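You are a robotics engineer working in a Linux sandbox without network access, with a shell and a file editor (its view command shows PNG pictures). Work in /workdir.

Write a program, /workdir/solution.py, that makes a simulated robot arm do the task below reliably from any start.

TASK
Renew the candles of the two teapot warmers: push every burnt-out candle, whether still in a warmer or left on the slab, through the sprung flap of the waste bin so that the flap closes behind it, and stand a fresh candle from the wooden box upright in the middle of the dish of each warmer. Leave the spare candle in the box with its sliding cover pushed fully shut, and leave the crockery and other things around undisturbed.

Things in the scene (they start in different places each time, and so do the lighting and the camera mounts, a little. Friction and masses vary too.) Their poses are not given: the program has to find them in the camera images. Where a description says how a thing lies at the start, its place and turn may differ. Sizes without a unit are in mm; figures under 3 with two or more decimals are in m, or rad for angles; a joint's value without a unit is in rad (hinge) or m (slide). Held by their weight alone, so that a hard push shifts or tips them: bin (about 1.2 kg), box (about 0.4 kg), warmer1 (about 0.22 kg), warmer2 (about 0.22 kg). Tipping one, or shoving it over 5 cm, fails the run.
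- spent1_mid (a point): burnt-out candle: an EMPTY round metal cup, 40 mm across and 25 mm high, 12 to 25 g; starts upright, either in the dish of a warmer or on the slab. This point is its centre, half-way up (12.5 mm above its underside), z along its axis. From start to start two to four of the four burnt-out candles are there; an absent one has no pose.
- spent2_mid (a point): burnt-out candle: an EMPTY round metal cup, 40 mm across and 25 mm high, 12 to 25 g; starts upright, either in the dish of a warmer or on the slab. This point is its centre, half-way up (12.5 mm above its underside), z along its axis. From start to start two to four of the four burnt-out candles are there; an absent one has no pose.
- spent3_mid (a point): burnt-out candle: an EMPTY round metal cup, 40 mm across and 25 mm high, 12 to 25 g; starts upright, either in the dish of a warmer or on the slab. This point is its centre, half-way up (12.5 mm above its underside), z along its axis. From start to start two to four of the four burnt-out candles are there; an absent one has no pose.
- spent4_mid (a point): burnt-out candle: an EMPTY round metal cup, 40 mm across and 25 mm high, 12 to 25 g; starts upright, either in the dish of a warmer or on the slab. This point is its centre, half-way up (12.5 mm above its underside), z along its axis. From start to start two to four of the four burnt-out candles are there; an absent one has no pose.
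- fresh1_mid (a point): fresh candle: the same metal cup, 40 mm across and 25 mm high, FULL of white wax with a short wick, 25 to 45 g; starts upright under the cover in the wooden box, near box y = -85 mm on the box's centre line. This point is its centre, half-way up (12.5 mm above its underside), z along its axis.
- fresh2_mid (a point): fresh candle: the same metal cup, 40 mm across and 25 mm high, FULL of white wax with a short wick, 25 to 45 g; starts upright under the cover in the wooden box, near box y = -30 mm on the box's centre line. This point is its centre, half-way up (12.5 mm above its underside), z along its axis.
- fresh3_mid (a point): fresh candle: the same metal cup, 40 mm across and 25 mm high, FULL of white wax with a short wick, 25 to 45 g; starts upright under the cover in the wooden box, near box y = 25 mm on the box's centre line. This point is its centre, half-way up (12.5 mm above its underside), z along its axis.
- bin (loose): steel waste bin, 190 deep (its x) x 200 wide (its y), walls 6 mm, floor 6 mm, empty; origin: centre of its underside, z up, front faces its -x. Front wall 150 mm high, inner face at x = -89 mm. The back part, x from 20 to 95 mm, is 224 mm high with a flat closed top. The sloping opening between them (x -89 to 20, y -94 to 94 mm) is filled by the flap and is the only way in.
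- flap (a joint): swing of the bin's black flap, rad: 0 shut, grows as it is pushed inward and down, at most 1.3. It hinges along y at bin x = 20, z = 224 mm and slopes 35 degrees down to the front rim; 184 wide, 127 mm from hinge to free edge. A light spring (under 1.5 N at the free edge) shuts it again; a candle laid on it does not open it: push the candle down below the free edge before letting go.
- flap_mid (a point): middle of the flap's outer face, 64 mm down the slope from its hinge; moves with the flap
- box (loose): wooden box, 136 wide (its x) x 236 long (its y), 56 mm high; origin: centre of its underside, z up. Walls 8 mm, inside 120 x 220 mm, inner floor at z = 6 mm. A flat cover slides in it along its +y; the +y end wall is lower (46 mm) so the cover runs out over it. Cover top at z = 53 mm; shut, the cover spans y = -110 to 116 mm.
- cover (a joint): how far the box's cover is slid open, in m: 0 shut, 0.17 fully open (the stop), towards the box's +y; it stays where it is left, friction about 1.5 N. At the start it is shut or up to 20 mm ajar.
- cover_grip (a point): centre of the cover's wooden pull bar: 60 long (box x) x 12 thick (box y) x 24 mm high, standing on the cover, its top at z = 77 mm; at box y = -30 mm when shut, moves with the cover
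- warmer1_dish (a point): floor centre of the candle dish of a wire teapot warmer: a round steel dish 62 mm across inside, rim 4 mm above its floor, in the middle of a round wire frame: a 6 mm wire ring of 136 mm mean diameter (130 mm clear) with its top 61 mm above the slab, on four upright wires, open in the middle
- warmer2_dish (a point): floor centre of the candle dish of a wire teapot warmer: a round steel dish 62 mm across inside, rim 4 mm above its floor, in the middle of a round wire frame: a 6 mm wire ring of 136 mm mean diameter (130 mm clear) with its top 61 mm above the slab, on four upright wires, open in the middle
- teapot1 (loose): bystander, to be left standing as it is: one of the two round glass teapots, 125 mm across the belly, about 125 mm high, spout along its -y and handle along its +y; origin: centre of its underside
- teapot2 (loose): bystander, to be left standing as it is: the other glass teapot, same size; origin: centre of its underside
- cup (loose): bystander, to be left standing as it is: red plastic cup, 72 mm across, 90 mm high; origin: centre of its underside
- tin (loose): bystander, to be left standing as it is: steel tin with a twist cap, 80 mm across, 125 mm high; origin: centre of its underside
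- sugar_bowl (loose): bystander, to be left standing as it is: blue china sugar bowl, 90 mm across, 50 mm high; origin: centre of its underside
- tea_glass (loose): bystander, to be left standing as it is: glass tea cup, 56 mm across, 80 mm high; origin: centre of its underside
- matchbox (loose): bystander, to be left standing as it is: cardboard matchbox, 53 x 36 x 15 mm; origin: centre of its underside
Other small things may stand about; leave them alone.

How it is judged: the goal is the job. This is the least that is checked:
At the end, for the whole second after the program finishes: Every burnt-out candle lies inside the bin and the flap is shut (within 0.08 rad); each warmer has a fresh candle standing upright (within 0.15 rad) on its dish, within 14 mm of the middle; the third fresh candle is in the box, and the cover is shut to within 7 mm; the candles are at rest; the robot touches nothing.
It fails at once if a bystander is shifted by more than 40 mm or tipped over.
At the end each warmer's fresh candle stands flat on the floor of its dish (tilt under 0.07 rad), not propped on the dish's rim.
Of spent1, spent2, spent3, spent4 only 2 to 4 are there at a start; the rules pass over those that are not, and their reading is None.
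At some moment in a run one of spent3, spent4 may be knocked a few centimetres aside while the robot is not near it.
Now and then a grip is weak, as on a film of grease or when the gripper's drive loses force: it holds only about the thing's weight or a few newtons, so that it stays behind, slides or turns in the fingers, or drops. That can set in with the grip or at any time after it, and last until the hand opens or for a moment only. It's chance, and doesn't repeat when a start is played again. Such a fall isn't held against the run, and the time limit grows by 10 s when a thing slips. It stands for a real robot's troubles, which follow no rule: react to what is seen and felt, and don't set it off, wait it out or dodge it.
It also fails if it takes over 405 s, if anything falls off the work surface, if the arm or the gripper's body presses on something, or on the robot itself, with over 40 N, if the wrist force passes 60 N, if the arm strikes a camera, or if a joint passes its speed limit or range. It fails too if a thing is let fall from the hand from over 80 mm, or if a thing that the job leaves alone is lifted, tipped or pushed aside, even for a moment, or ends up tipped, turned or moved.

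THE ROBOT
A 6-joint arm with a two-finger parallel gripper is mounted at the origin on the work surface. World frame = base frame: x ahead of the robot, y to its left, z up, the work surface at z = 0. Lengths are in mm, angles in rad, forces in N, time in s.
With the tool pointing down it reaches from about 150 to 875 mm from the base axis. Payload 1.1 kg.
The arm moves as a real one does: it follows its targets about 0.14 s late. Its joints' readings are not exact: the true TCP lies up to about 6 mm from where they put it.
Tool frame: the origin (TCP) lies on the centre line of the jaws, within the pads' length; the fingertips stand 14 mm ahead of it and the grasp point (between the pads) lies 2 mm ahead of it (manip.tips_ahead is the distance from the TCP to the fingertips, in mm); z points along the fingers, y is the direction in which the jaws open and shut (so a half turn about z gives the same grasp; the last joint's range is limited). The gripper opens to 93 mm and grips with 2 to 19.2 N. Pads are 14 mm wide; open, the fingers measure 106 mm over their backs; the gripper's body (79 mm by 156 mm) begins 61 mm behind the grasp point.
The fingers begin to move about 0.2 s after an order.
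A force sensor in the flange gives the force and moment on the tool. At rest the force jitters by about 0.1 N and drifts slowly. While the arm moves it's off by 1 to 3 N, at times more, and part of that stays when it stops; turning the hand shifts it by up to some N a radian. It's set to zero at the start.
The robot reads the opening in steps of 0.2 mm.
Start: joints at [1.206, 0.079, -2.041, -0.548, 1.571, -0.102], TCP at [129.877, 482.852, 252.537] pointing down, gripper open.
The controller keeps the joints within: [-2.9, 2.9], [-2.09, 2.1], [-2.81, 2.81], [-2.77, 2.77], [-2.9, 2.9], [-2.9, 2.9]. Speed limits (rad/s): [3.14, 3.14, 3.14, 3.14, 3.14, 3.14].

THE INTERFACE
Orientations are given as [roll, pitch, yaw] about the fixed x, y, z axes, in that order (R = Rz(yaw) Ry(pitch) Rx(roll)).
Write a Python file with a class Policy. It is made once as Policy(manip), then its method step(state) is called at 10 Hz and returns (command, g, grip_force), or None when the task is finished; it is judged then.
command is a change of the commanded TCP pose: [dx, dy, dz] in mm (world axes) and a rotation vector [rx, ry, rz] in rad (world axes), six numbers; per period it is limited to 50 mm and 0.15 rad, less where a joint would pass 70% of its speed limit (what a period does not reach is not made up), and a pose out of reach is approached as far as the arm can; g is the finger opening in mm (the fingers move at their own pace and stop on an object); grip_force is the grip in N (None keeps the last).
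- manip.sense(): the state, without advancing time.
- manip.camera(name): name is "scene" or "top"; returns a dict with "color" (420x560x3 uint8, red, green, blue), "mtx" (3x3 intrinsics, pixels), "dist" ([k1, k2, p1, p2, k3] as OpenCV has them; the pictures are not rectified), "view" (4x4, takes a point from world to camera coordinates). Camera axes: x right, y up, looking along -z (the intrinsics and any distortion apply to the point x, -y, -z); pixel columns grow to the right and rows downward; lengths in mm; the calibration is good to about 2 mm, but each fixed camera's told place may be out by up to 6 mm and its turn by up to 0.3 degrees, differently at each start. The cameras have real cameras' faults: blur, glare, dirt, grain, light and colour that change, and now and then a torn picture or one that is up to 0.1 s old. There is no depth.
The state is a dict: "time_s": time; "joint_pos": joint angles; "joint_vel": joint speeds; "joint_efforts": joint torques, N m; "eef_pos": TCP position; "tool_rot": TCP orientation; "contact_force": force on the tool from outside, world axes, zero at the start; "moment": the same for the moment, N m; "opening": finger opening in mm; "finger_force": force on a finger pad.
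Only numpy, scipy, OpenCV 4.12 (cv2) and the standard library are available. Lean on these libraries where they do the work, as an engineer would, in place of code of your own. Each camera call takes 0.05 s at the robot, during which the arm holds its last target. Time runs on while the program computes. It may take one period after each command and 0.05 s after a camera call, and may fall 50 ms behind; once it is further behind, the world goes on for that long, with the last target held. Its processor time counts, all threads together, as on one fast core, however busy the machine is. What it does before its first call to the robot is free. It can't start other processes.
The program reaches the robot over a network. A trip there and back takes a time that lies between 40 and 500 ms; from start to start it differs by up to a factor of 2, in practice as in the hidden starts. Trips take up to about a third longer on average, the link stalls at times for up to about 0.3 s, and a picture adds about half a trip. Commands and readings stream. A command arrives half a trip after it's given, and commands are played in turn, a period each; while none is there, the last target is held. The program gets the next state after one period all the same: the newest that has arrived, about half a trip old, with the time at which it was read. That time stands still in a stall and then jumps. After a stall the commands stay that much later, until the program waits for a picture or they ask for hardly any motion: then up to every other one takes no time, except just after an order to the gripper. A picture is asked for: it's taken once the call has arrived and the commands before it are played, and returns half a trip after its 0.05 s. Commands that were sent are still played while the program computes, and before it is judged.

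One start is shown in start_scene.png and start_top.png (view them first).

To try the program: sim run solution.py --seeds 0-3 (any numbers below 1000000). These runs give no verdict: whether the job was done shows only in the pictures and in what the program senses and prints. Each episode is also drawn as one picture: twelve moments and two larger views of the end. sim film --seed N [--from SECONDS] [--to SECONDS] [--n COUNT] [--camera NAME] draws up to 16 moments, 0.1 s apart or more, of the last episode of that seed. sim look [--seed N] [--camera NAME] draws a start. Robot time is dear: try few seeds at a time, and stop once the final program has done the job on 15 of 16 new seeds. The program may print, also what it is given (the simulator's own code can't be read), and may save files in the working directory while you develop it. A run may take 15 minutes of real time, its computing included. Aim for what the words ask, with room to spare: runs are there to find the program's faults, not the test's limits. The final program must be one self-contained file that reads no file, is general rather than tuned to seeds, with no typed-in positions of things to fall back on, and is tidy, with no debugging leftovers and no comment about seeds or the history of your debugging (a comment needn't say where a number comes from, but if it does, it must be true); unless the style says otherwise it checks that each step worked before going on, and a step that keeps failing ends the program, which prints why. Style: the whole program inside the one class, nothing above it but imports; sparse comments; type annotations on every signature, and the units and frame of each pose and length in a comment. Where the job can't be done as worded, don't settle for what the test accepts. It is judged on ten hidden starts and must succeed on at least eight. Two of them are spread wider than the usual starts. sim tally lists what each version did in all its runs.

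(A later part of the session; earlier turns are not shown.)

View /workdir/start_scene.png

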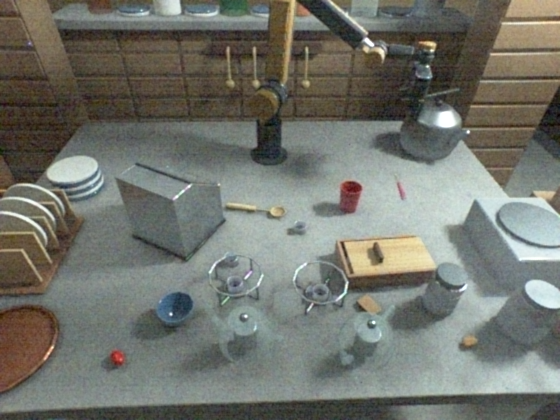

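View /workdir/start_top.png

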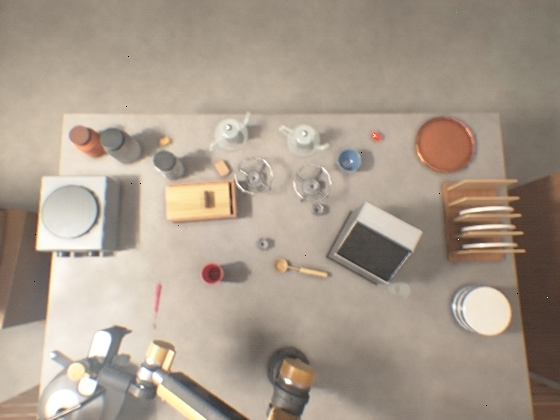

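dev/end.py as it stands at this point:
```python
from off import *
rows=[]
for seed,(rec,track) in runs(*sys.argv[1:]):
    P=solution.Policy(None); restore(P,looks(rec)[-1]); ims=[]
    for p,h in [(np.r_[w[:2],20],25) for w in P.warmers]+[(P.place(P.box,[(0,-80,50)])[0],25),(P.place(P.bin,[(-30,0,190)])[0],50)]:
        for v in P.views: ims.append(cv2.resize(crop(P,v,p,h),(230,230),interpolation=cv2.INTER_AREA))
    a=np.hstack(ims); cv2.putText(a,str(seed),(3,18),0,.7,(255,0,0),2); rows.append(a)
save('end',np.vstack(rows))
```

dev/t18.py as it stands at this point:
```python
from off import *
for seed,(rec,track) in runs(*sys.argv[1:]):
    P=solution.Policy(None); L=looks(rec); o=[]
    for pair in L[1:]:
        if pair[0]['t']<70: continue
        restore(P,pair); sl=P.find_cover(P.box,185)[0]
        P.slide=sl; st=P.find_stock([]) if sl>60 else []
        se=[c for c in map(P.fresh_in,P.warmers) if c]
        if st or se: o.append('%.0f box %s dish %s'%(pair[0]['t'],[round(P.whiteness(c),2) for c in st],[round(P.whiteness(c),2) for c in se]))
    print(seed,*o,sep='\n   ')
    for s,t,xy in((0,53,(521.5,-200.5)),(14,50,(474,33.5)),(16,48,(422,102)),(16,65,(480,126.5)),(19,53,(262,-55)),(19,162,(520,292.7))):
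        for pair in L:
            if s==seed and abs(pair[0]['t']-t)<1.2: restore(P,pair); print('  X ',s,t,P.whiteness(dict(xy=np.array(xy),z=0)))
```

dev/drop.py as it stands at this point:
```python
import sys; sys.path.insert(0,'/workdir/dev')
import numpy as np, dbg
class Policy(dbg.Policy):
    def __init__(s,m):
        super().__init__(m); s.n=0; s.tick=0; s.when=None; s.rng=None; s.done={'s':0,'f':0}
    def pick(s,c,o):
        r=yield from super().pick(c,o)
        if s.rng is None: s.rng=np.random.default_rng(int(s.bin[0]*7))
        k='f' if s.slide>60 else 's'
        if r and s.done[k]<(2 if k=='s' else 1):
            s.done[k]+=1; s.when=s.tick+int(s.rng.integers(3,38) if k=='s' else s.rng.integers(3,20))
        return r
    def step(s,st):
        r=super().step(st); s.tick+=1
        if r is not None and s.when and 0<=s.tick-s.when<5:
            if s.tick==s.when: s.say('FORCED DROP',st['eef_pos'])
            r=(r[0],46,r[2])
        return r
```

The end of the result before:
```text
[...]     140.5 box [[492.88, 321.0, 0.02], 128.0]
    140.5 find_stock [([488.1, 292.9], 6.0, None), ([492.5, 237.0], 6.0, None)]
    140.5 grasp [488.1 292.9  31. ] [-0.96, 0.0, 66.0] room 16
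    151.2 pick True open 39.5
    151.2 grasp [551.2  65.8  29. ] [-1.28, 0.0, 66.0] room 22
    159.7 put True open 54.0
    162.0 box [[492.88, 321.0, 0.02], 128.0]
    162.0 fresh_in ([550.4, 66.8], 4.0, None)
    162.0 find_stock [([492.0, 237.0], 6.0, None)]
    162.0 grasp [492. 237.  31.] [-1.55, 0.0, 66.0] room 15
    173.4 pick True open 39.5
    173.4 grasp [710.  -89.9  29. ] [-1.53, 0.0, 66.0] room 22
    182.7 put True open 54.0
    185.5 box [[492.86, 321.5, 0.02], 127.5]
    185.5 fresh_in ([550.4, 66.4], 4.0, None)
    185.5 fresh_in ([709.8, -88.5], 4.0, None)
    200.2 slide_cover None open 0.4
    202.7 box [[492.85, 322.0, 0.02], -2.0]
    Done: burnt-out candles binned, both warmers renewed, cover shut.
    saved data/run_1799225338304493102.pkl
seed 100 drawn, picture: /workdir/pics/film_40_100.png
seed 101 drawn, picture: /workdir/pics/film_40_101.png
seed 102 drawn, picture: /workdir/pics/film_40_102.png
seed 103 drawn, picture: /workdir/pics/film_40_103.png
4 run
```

```bash
cd /workdir/dev && python3 end.py r5.log
```

View /workdir/pics/end.png

View /workdir/pics/film_40_103.png

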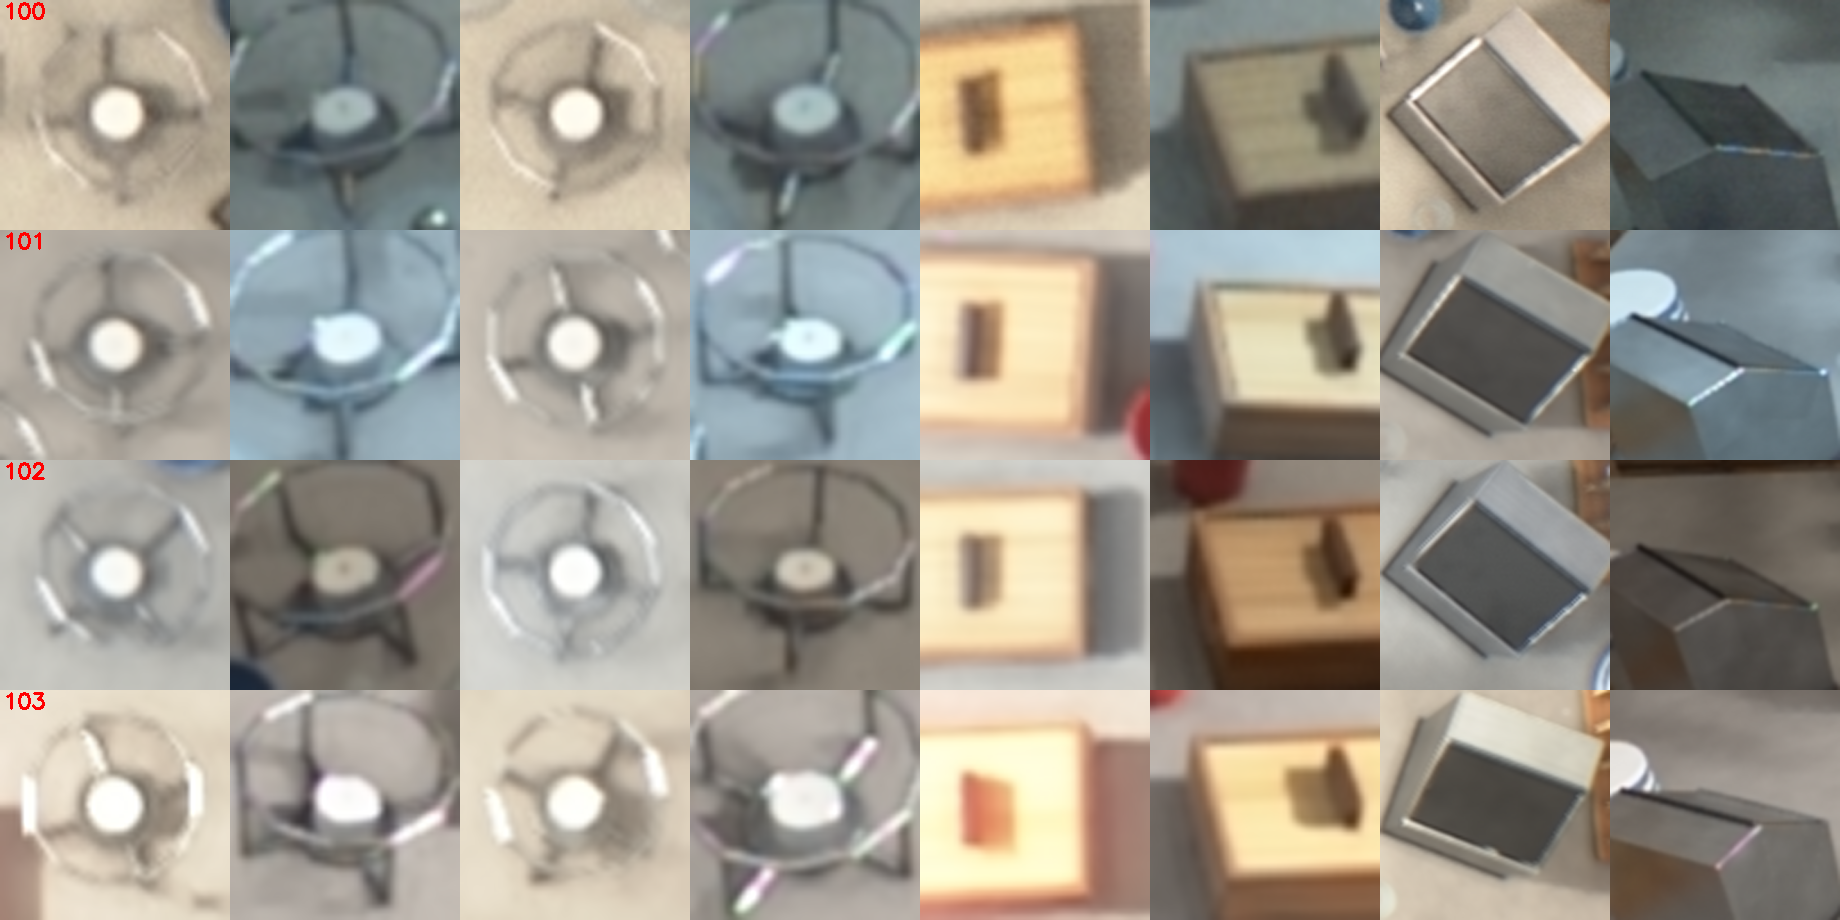

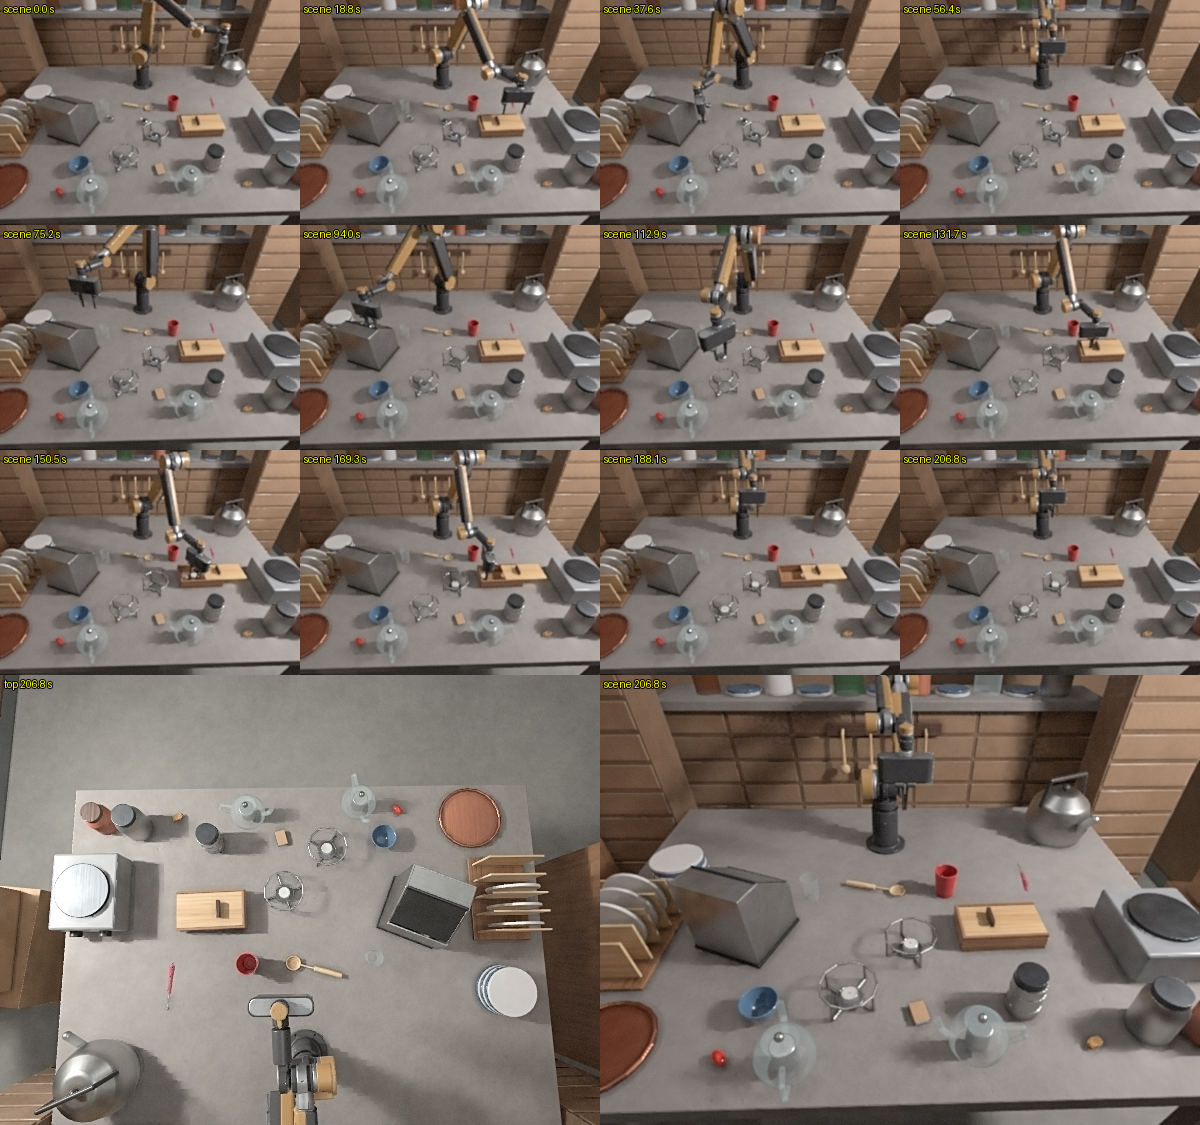

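```bash
cd /workdir/dev && python3 t18.py r5.log; cd ..; sim run dev/drop.py --seeds 14,18,19,20 2>&1 | tee r6.log | grep -v -e sight_hand -e survey
```

```text
100
   116 box [1.67, 1.6] dish []
   139 box [1.59] dish [1.46]
   162 box [] dish [1.49, 1.58]
   179 box [] dish [1.45, 1.55]
101
   103 box [1.39, 1.37] dish []
   129 box [1.37] dish [1.4]
   154 box [] dish [1.4, 1.4]
   172 box [] dish [1.39, 1.39]
102
   131 box [1.7, 1.64] dish []
   155 box [1.63] dish [1.49]
   177 box [] dish [1.49, 1.63]
   195 box [] dish [1.47, 1.61]
103
   140 box [1.58, 1.49] dish []
   162 box [1.49] dish [1.57]
   186 box [] dish [1.54, 1.49]
   203 box [] dish [1.56, 1.49]
seed 14: ran (207.77 s, 15.2 s of it while the program computed)
  peaks (forces smoothed over 0.04 s; joint_speed as a share of its limit): {'wrist_N': 14.23, 'joint_speed': 0.46}
  printed:
    34.7 find_spent [([476.0, -114.5], 0.0, None), ([604.5, 62.0], 4.0, None)]
    34.7 grasp [ 476.  -114.5   25. ] [-0.14, 0.0, 66.0] room 19
    46.4 pick True open 39.5
    46.8 FORCED DROP [ 475.8 -114.5  116.9]
    48.8 push_through_flap False open 0.4
    51.6 find_spent [([604.5, 62.0], 4.0, None)]
    51.6 find_stray [([494.5, -20.8], 0.0, None)]
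    51.6 grasp [494.5 -20.8  25. ] [-0.04, 0.0, 66.0] room 43
    65.1 pick True open 39.5
    66.4 FORCED DROP [494.  -22.  238.6]
    68.0 push_through_flap False open 0.4
    70.7 find_spent [([330.0, -116.0], 0.0, None), ([604.5, 62.0], 4.0, None)]
    70.7 grasp [ 330. -116.   25.] [-0.34, 0.0, 66.0] room 8
    82.2 pick True open 39.5
    91.5 push_through_flap True open 61.9
    94.3 find_spent [([604.5, 62.0], 4.0, None)]
    94.3 grasp [604.5  62.   29. ] [-0.2, 0.0, 66.0] room 17
    106.2 pick True open 39.5
    116.2 push_through_flap True open 61.9
    118.9 find_spent []
    134.3 slide_cover None open 0.4
    137.3 box [[509.75, 372.01, 0.05], 137.0]
    137.3 find_stock [([522.4, 340.5], 6.0, None), ([525.3, 289.2], 6.0, None)]
    137.3 grasp [522.4 340.5  31. ] [-0.82, 0.0, 66.0] room 12
    149.3 pick True open 39.5
    149.3 grasp [ 567.9 -159.8   29. ] [-0.57, 0.0, 66.0] room 22
    149.5 FORCED DROP [522.4 340.7 103. ]
    152.3 put False open 0.4
    154.8 box [[509.75, 372.01, 0.05], 137.5]
    154.8 find_stock [([523.9, 286.6], 6.0, None)]
    154.8 find_stray [([530.8, 368.8], 6.0, None)]
    162.1 box [[509.77, 371.51, 0.05], 137.5]
    162.1 find_stock [([524.0, 286.6], 6.0, None)]
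    162.1 grasp [524.  286.6  31. ] [-1.5, 0.0, 66.0] room 8
    174.4 pick True open 39.5
    174.4 grasp [ 567.9 -159.4   29. ] [-2.07, 0.0, 66.0] room 22
    184.2 put True open 54.0
    187.3 box [[509.77, 371.51, 0.05], 138.5]
    187.3 fresh_in ([569.2, -157.9], 4.0, None)
    199.8 slide_cover None open 0.4
    202.8 box [[509.8, 371.01, 0.05], 165.5]
    202.8 fresh_in ([569.7, -157.9], 4.0, None)
    Stopped: no upright fresh candle is left
    saved data/run_1799225538410432884.pkl
seed 18: stopped at 264.75 s: the program stopped with an error, or used up its computing time (264.75 s, 13.48 s of it while the program computed)
  peaks (forces smoothed over 0.04 s; joint_speed as a share of its limit): {'wrist_N': 18.98, 'joint_speed': 0.49}
  printed:
    Traceback (most recent call last):
      File "/workdir/dev/drop.py", line 14, in step
        r=super().step(st); s.tick+=1
      File "/workdir/dev/dbg.py", line 28, in step
        f='data/run_%d.pkl'%time.time_ns(); print('saved',f); pickle.dump((s.rec,s.track),open(f,'wb'))
                                                              ~~~~~~~~~~~^^^^^^^^^^^^^^^^^^^^^^^^^^^^^^
    OSError: [Errno 27] File too large
    31.1 find_spent [([402.5, 82.0], 0.0, None), ([405.0, -157.0], 0.0, None), ([559.5, 131.5], 4.0, None), ([636.0, -117.0], 4.0, None)]
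    31.1 grasp [402.5  82.   25. ] [0.0, 0.0, 66.0] room 50
    41.6 pick True open 39.5
    45.1 FORCED DROP [ 442.7 -359.   271.2]
    51.1 push_through_flap False open 0.4
    53.8 find_spent [([411.5, -266.5], 0.0, None), ([405.0, -157.5], 0.0, None), ([559.5, 131.5], 4.0, None), ([636.0, -117.0], 4.0, None)]
    53.8 grasp [ 411.5 -266.5   25. ] [-0.37, 0.0, 66.0] room 19
    64.6 pick True open 39.5
    66.6 FORCED DROP [ 446.4 -400.2  272.1]
    72.2 push_through_flap False open 0.4
    74.9 find_spent [([405.0, -157.0], 0.0, None), ([559.5, 131.5], 4.0, None), ([636.5, -117.5], 4.0, None)]
    74.9 find_stray [([396.2, -336.5], 0.0, None)]
    74.9 grasp [ 396.2 -336.5   25. ] [-0.9, -0.2, 66.0] room 15
    87.5 pick True open 39.5
    95.5 push_through_flap True open 61.9
    98.1 find_spent [([405.5, -157.0], 0.0, None), ([559.5, 131.5], 4.0, None), ([635.5, -116.5], 4.0, None)]
    98.1 grasp [ 405.5 -157.    25. ] [0.03, 0.0, 66.0] room 70
    108.4 pick True open 39.5
    117.3 push_through_flap True open 61.9
    120.0 find_spent [([559.5, 131.5], 4.0, None), ([636.0, -117.0], 4.0, None)]
    120.0 grasp [559.5 131.5  29. ] [0.33, 0.0, 66.0] room 18
    130.5 pick True open 39.5
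    141.1 push_through_flap True open 61.9
    143.8 find_spent [([635.5, -117.0], 4.0, None)]
    143.8 grasp [ 635.5 -117.    29. ] [-0.58, 0.0, 66.0] room 18
    154.7 pick True open 39.5
    164.0 push_through_flap True open 61.9
    166.7 find_spent []
    180.5 slide_cover None open 0.4
    183.2 box [[472.31, 348.5, 0.03], 127.5]
    183.2 find_stock [([473.7, 317.0], 6.0, None), ([470.3, 266.9], 6.0, None)]
    183.2 grasp [473.7 317.   31. ] [1.09, 0.0, 66.0] room 18
    193.8 pick True open 39.5
    193.8 grasp [557.  126.9  29. ] [1.12, 0.0, 66.0] room 22
    195.4 FORCED DROP [554.6 131.6 113.2]
    197.4 put False open 0.4
    202.3 box [[472.31, 348.5, 0.03], 127.5]
    202.3 fresh_in ([550.4, 130.4], 4.0, None)
    202.3 find_stock [([470.3, 267.4], 6.0, None)]
    202.3 grasp [550.4 130.4  29. ] [0.23, 0.0, 66.0] room 16
    212.8 pick True open 39.5
    212.8 grasp [557.4 126.9  29. ] [0.22, 0.0, 66.0] room 22
    219.9 put True open 54.0
    222.1 box [[472.31, 348.5, 0.03], 127.5]
    222.1 fresh_in ([558.4, 128.4], 4.0, None)
    222.1 find_stock [([470.3, 267.4], 6.0, None)]
    222.1 grasp [470.3 267.4  31. ] [1.62, 0.0, 66.0] room 13
    233.1 pick True open 39.5
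    233.1 grasp [ 639.7 -122.8   29. ] [0.51, 0.0, 66.0] room 22
    242.6 put True open 54.0
    245.1 box [[472.31, 348.5, 0.03], 127.5]
    245.1 fresh_in ([558.4, 128.4], 4.0, None)
    245.1 fresh_in ([638.2, -122.8], 4.0, None)
    259.9 slide_cover None open 0.4
    262.2 box [[472.32, 348.0, 0.03], -2.5]
    Done: burnt-out candles binned, both warmers renewed, cover shut.
    saved data/run_1799225601617829137.pkl
seed 19: stopped at 239.57 s: the program stopped with an error, or used up its computing time (239.57 s, 18.1 s of it while the program computed)
  peaks (forces smoothed over 0.04 s; joint_speed as a share of its limit): {'wrist_N': 20.95, 'joint_speed': 0.47}
  printed:
    Traceback (most recent call last):
      File "/workdir/dev/drop.py", line 14, in step
        r=super().step(st); s.tick+=1
      File "/workdir/dev/dbg.py", line 28, in step
        f='data/run_%d.pkl'%time.time_ns(); print('saved',f); pickle.dump((s.rec,s.track),open(f,'wb'))
                                                              ~~~~~~~~~~~^^^^^^^^^^^^^^^^^^^^^^^^^^^^^^
    OSError: [Errno 27] File too large
    31.8 find_spent [([473.5, -54.5], 0.0, None), ([654.5, 6.5], 4.0, None)]
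    31.8 grasp [473.5 -54.5  25. ] [-0.01, 0.0, 66.0] room 31
    42.8 pick True open 39.5
    46.1 FORCED DROP [ 462.7 -262.2  270.6]
    50.8 push_through_flap False open 0.4
    53.2 find_spent [([654.5, 6.5], 4.0, None)]
    53.2 grasp [654.5   6.5  29. ] [0.01, 0.0, 66.0] room 21
    66.3 pick True open 39.5
    67.2 FORCED DROP [654.8   6.4 201.7]
    69.2 push_through_flap False open 0.4
    71.4 find_spent []
    71.4 find_stray [([630.5, 75.8], 0.0, None)]
    71.4 grasp [646.1  35.6  25. ] [-1.25, 0.0, 66.0] room 8
    87.9 pick False open 0.4
    90.3 find_spent []
    90.3 find_stray [([626.8, 89.2], 0.0, None)]
    90.3 grasp [626.8  89.2  25. ] [-1.26, 0.0, 66.0] room 7
    103.7 pick True open 39.5
    113.3 push_through_flap True open 61.9
    115.7 find_spent []
    129.7 slide_cover None open 0.4
    132.4 box [[484.48, 338.5, 0.0], 128.0]
    132.4 find_stock [([487.1, 310.0], 6.0, None), ([483.9, 255.0], 6.0, None)]
    132.4 grasp [487.1 310.   31. ] [-1.03, 0.0, 66.0] room 18
    143.4 pick True open 39.5
    143.4 grasp [ 677.6 -193.8   29. ] [-1.78, 0.0, 66.0] room 22
    143.7 FORCED DROP [487.  310.1 118.2]
    146.6 put False open 0.4
    149.8 box [[484.48, 338.5, 0.0], 128.0]
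    149.8 find_stock [([479.4, 249.0], 6.0, None)]
    149.8 find_stray [([525.5, 330.5], 6.0, None)]
    155.5 box [[484.48, 338.5, 0.0], 128.5]
    155.5 find_stock [([479.4, 249.0], 6.0, None)]
    155.5 grasp [479.4 249.   31. ] [1.58, 0.0, 66.0] room 12
    166.7 pick True open 39.5
    166.7 grasp [ 677.6 -193.8   29. ] [1.42, 0.0, 66.0] room 22
    176.5 put True open 54.0
    179.7 box [[484.48, 338.5, 0.0], 128.0]
    179.7 fresh_in ([677.6, -190.8], 4.0, None)
    191.5 slide_cover None open 0.4
    194.4 box [[484.47, 339.0, 0.0], 166.0]
    194.4 fresh_in ([678.1, -190.4], 4.0, None)
    194.4 find_stock [([483.8, 366.0], 6.0, None)]
    194.4 grasp [483.8 366.   31. ] [1.75, 0.0, 66.0] room 14
    205.8 pick True open 39.5
    205.8 grasp [656.1  12.   29. ] [1.72, 0.0, 66.0] room 22
    215.2 put True open 54.0
    218.0 box [[484.47, 339.0, 0.0], 166.0]
    218.0 fresh_in ([678.1, -190.8], 4.0, None)
    218.0 fresh_in ([656.6, 15.5], 4.0, None)
    234.4 slide_cover None open 0.4
    236.8 box [[484.47, 339.0, 0.0], 0.5]
    Stopped: the rest is done, but 1 candle(s) went missing and were not seen again
    saved data/run_1799225577512637624.pkl
seed 20: stopped at 273.07 s: the program stopped with an error, or used up its computing time (273.07 s, 30.39 s of it while the program computed)
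  peaks (forces smoothed over 0.04 s; joint_speed as a share of its limit): {'wrist_N': 15.83, 'joint_speed': 0.48}
  printed:
    Traceback (most recent call last):
      File "/workdir/dev/drop.py", line 14, in step
        r=super().step(st); s.tick+=1
      File "/workdir/dev/dbg.py", line 28, in step
        f='data/run_%d.pkl'%time.time_ns(); print('saved',f); pickle.dump((s.rec,s.track),open(f,'wb'))
                                                              ~~~~~~~~~~~^^^^^^^^^^^^^^^^^^^^^^^^^^^^^^
    OSError: [Errno 27] File too large
    32.0 find_spent [([461.0, -27.5], 0.0, None), ([593.5, 82.0], 4.0, None), ([698.0, -49.0], 4.0, None)]
    32.0 grasp [461.  -27.5  25. ] [0.04, 0.0, 66.0] room 35
    43.3 pick True open 39.5
    45.4 FORCED DROP [ 483.8 -196.4  265.8]
    51.2 push_through_flap False open 0.4
    53.5 find_spent [([594.5, 81.5], 4.0, None), ([697.5, -49.0], 4.0, None)]
    53.5 grasp [594.5  81.5  29. ] [1.34, 0.0, 66.0] room 18
    66.8 pick True open 39.5
    67.0 FORCED DROP [594.5  81.5 111.7]
    69.8 push_through_flap False open 0.4
    72.1 find_spent [([601.0, 88.5], 4.0, None), ([697.5, -48.5], 4.0, None)]
    72.1 grasp [601.   88.5  29. ] [0.05, 0.0, 66.0] room 18
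    83.3 pick True open 39.5
    92.8 push_through_flap True open 61.9
    95.0 find_spent [([697.5, -49.0], 4.0, None)]
    95.0 grasp [697.5 -49.   29. ] [-0.37, 0.0, 66.0] room 20
    106.8 pick True open 39.5
    115.9 push_through_flap True open 61.9
    118.2 find_spent []
    132.5 slide_cover None open 0.4
    135.3 box [[540.96, 297.97, 0.12], 127.0]
    135.3 find_stock [([550.0, 265.9], 6.0, None), ([549.6, 215.6], 6.0, None)]
    135.3 grasp [550.  265.9  31. ] [1.05, 0.0, 66.0] room 16
    146.4 pick True open 39.5
    146.4 grasp [594.9  91.2  29. ] [1.05, 0.0, 66.0] room 22
    147.0 FORCED DROP [555.  246.5 124.6]
    148.7 put False open 0.4
    151.3 box [[540.9, 298.46, 0.12], 126.5]
    151.3 find_stock [([549.1, 214.7], 6.0, None)]
    151.3 find_stray [([576.8, 145.8], 4.0, None)]
    151.3 grasp [585.4 120.   29. ] [1.9, 0.0, 66.0] room 9
    169.9 pick False open 0.4
    172.8 box [[540.0, 305.91, 0.12], 126.0]
    172.8 find_stock [([546.7, 222.7], 6.0, None)]
    172.8 find_stray [([532.2, 386.0], 53.0, np.float64(1.5707963267948966))]
    172.8 grasp [532.2 386.   78. ] [-1.47, -0.32, 66.0] room 7
    189.2 pick False open 0.4
    191.9 box [[540.0, 305.91, 0.12], 126.5]
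    191.9 find_stock [([546.8, 222.6], 6.0, None)]
    191.9 find_stray [([594.5, 180.5], 0.0, np.float64(1.5707963267948966))]
    191.9 grasp [594.5 180.5  25. ] [1.69, 0.0, 66.0] room 6
    206.0 pick False open 65.9
    208.5 box [[540.0, 305.91, 0.12], 126.5]
    208.5 find_stock [([546.8, 222.6], 6.0, None)]
    208.5 find_stray [([569.2, 165.8], 0.0, None)]
    208.5 grasp [585.  120.7  25. ] [1.9, 0.0, 66.0] room 9
    225.8 pick False open 0.4
    228.6 box [[539.88, 306.9, 0.12], 126.0]
    228.6 find_stock [([546.6, 222.2], 6.0, None)]
    228.6 find_stray [([572.2, 143.0], 0.0, None)]
    228.6 grasp [581.3 122.2  25. ] [-1.19, 0.0, 66.0] room 8
    246.9 pick False open 0.4
    249.2 box [[539.52, 309.88, 0.12], 125.5]
    249.2 find_stock [([546.2, 224.6], 6.0, None)]
    249.2 find_stray [([575.8, 148.8], 0.0, None)]
    249.2 grasp [583.  125.7  25. ] [-1.29, 0.0, 66.0] room 8
    267.7 pick False open 0.4
    270.1 box [[539.35, 311.37, 0.12], 126.5]
    270.1 find_stock [([545.7, 228.6], 6.0, None)]
    270.1 find_stray [([568.2, 149.2], 0.0, None)]
    Stopped: could not return a toppled candle to the box in 5 tries
    saved data/run_1799225600564113210.pkl
seed 14 drawn, picture: /workdir/pics/film_44_14.png
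seed 18 drawn, picture: /workdir/pics/film_44_18.png
seed 19 drawn, picture: /workdir/pics/film_44_19.png
seed 20 drawn, picture: /workdir/pics/film_44_20.png
4 run
```

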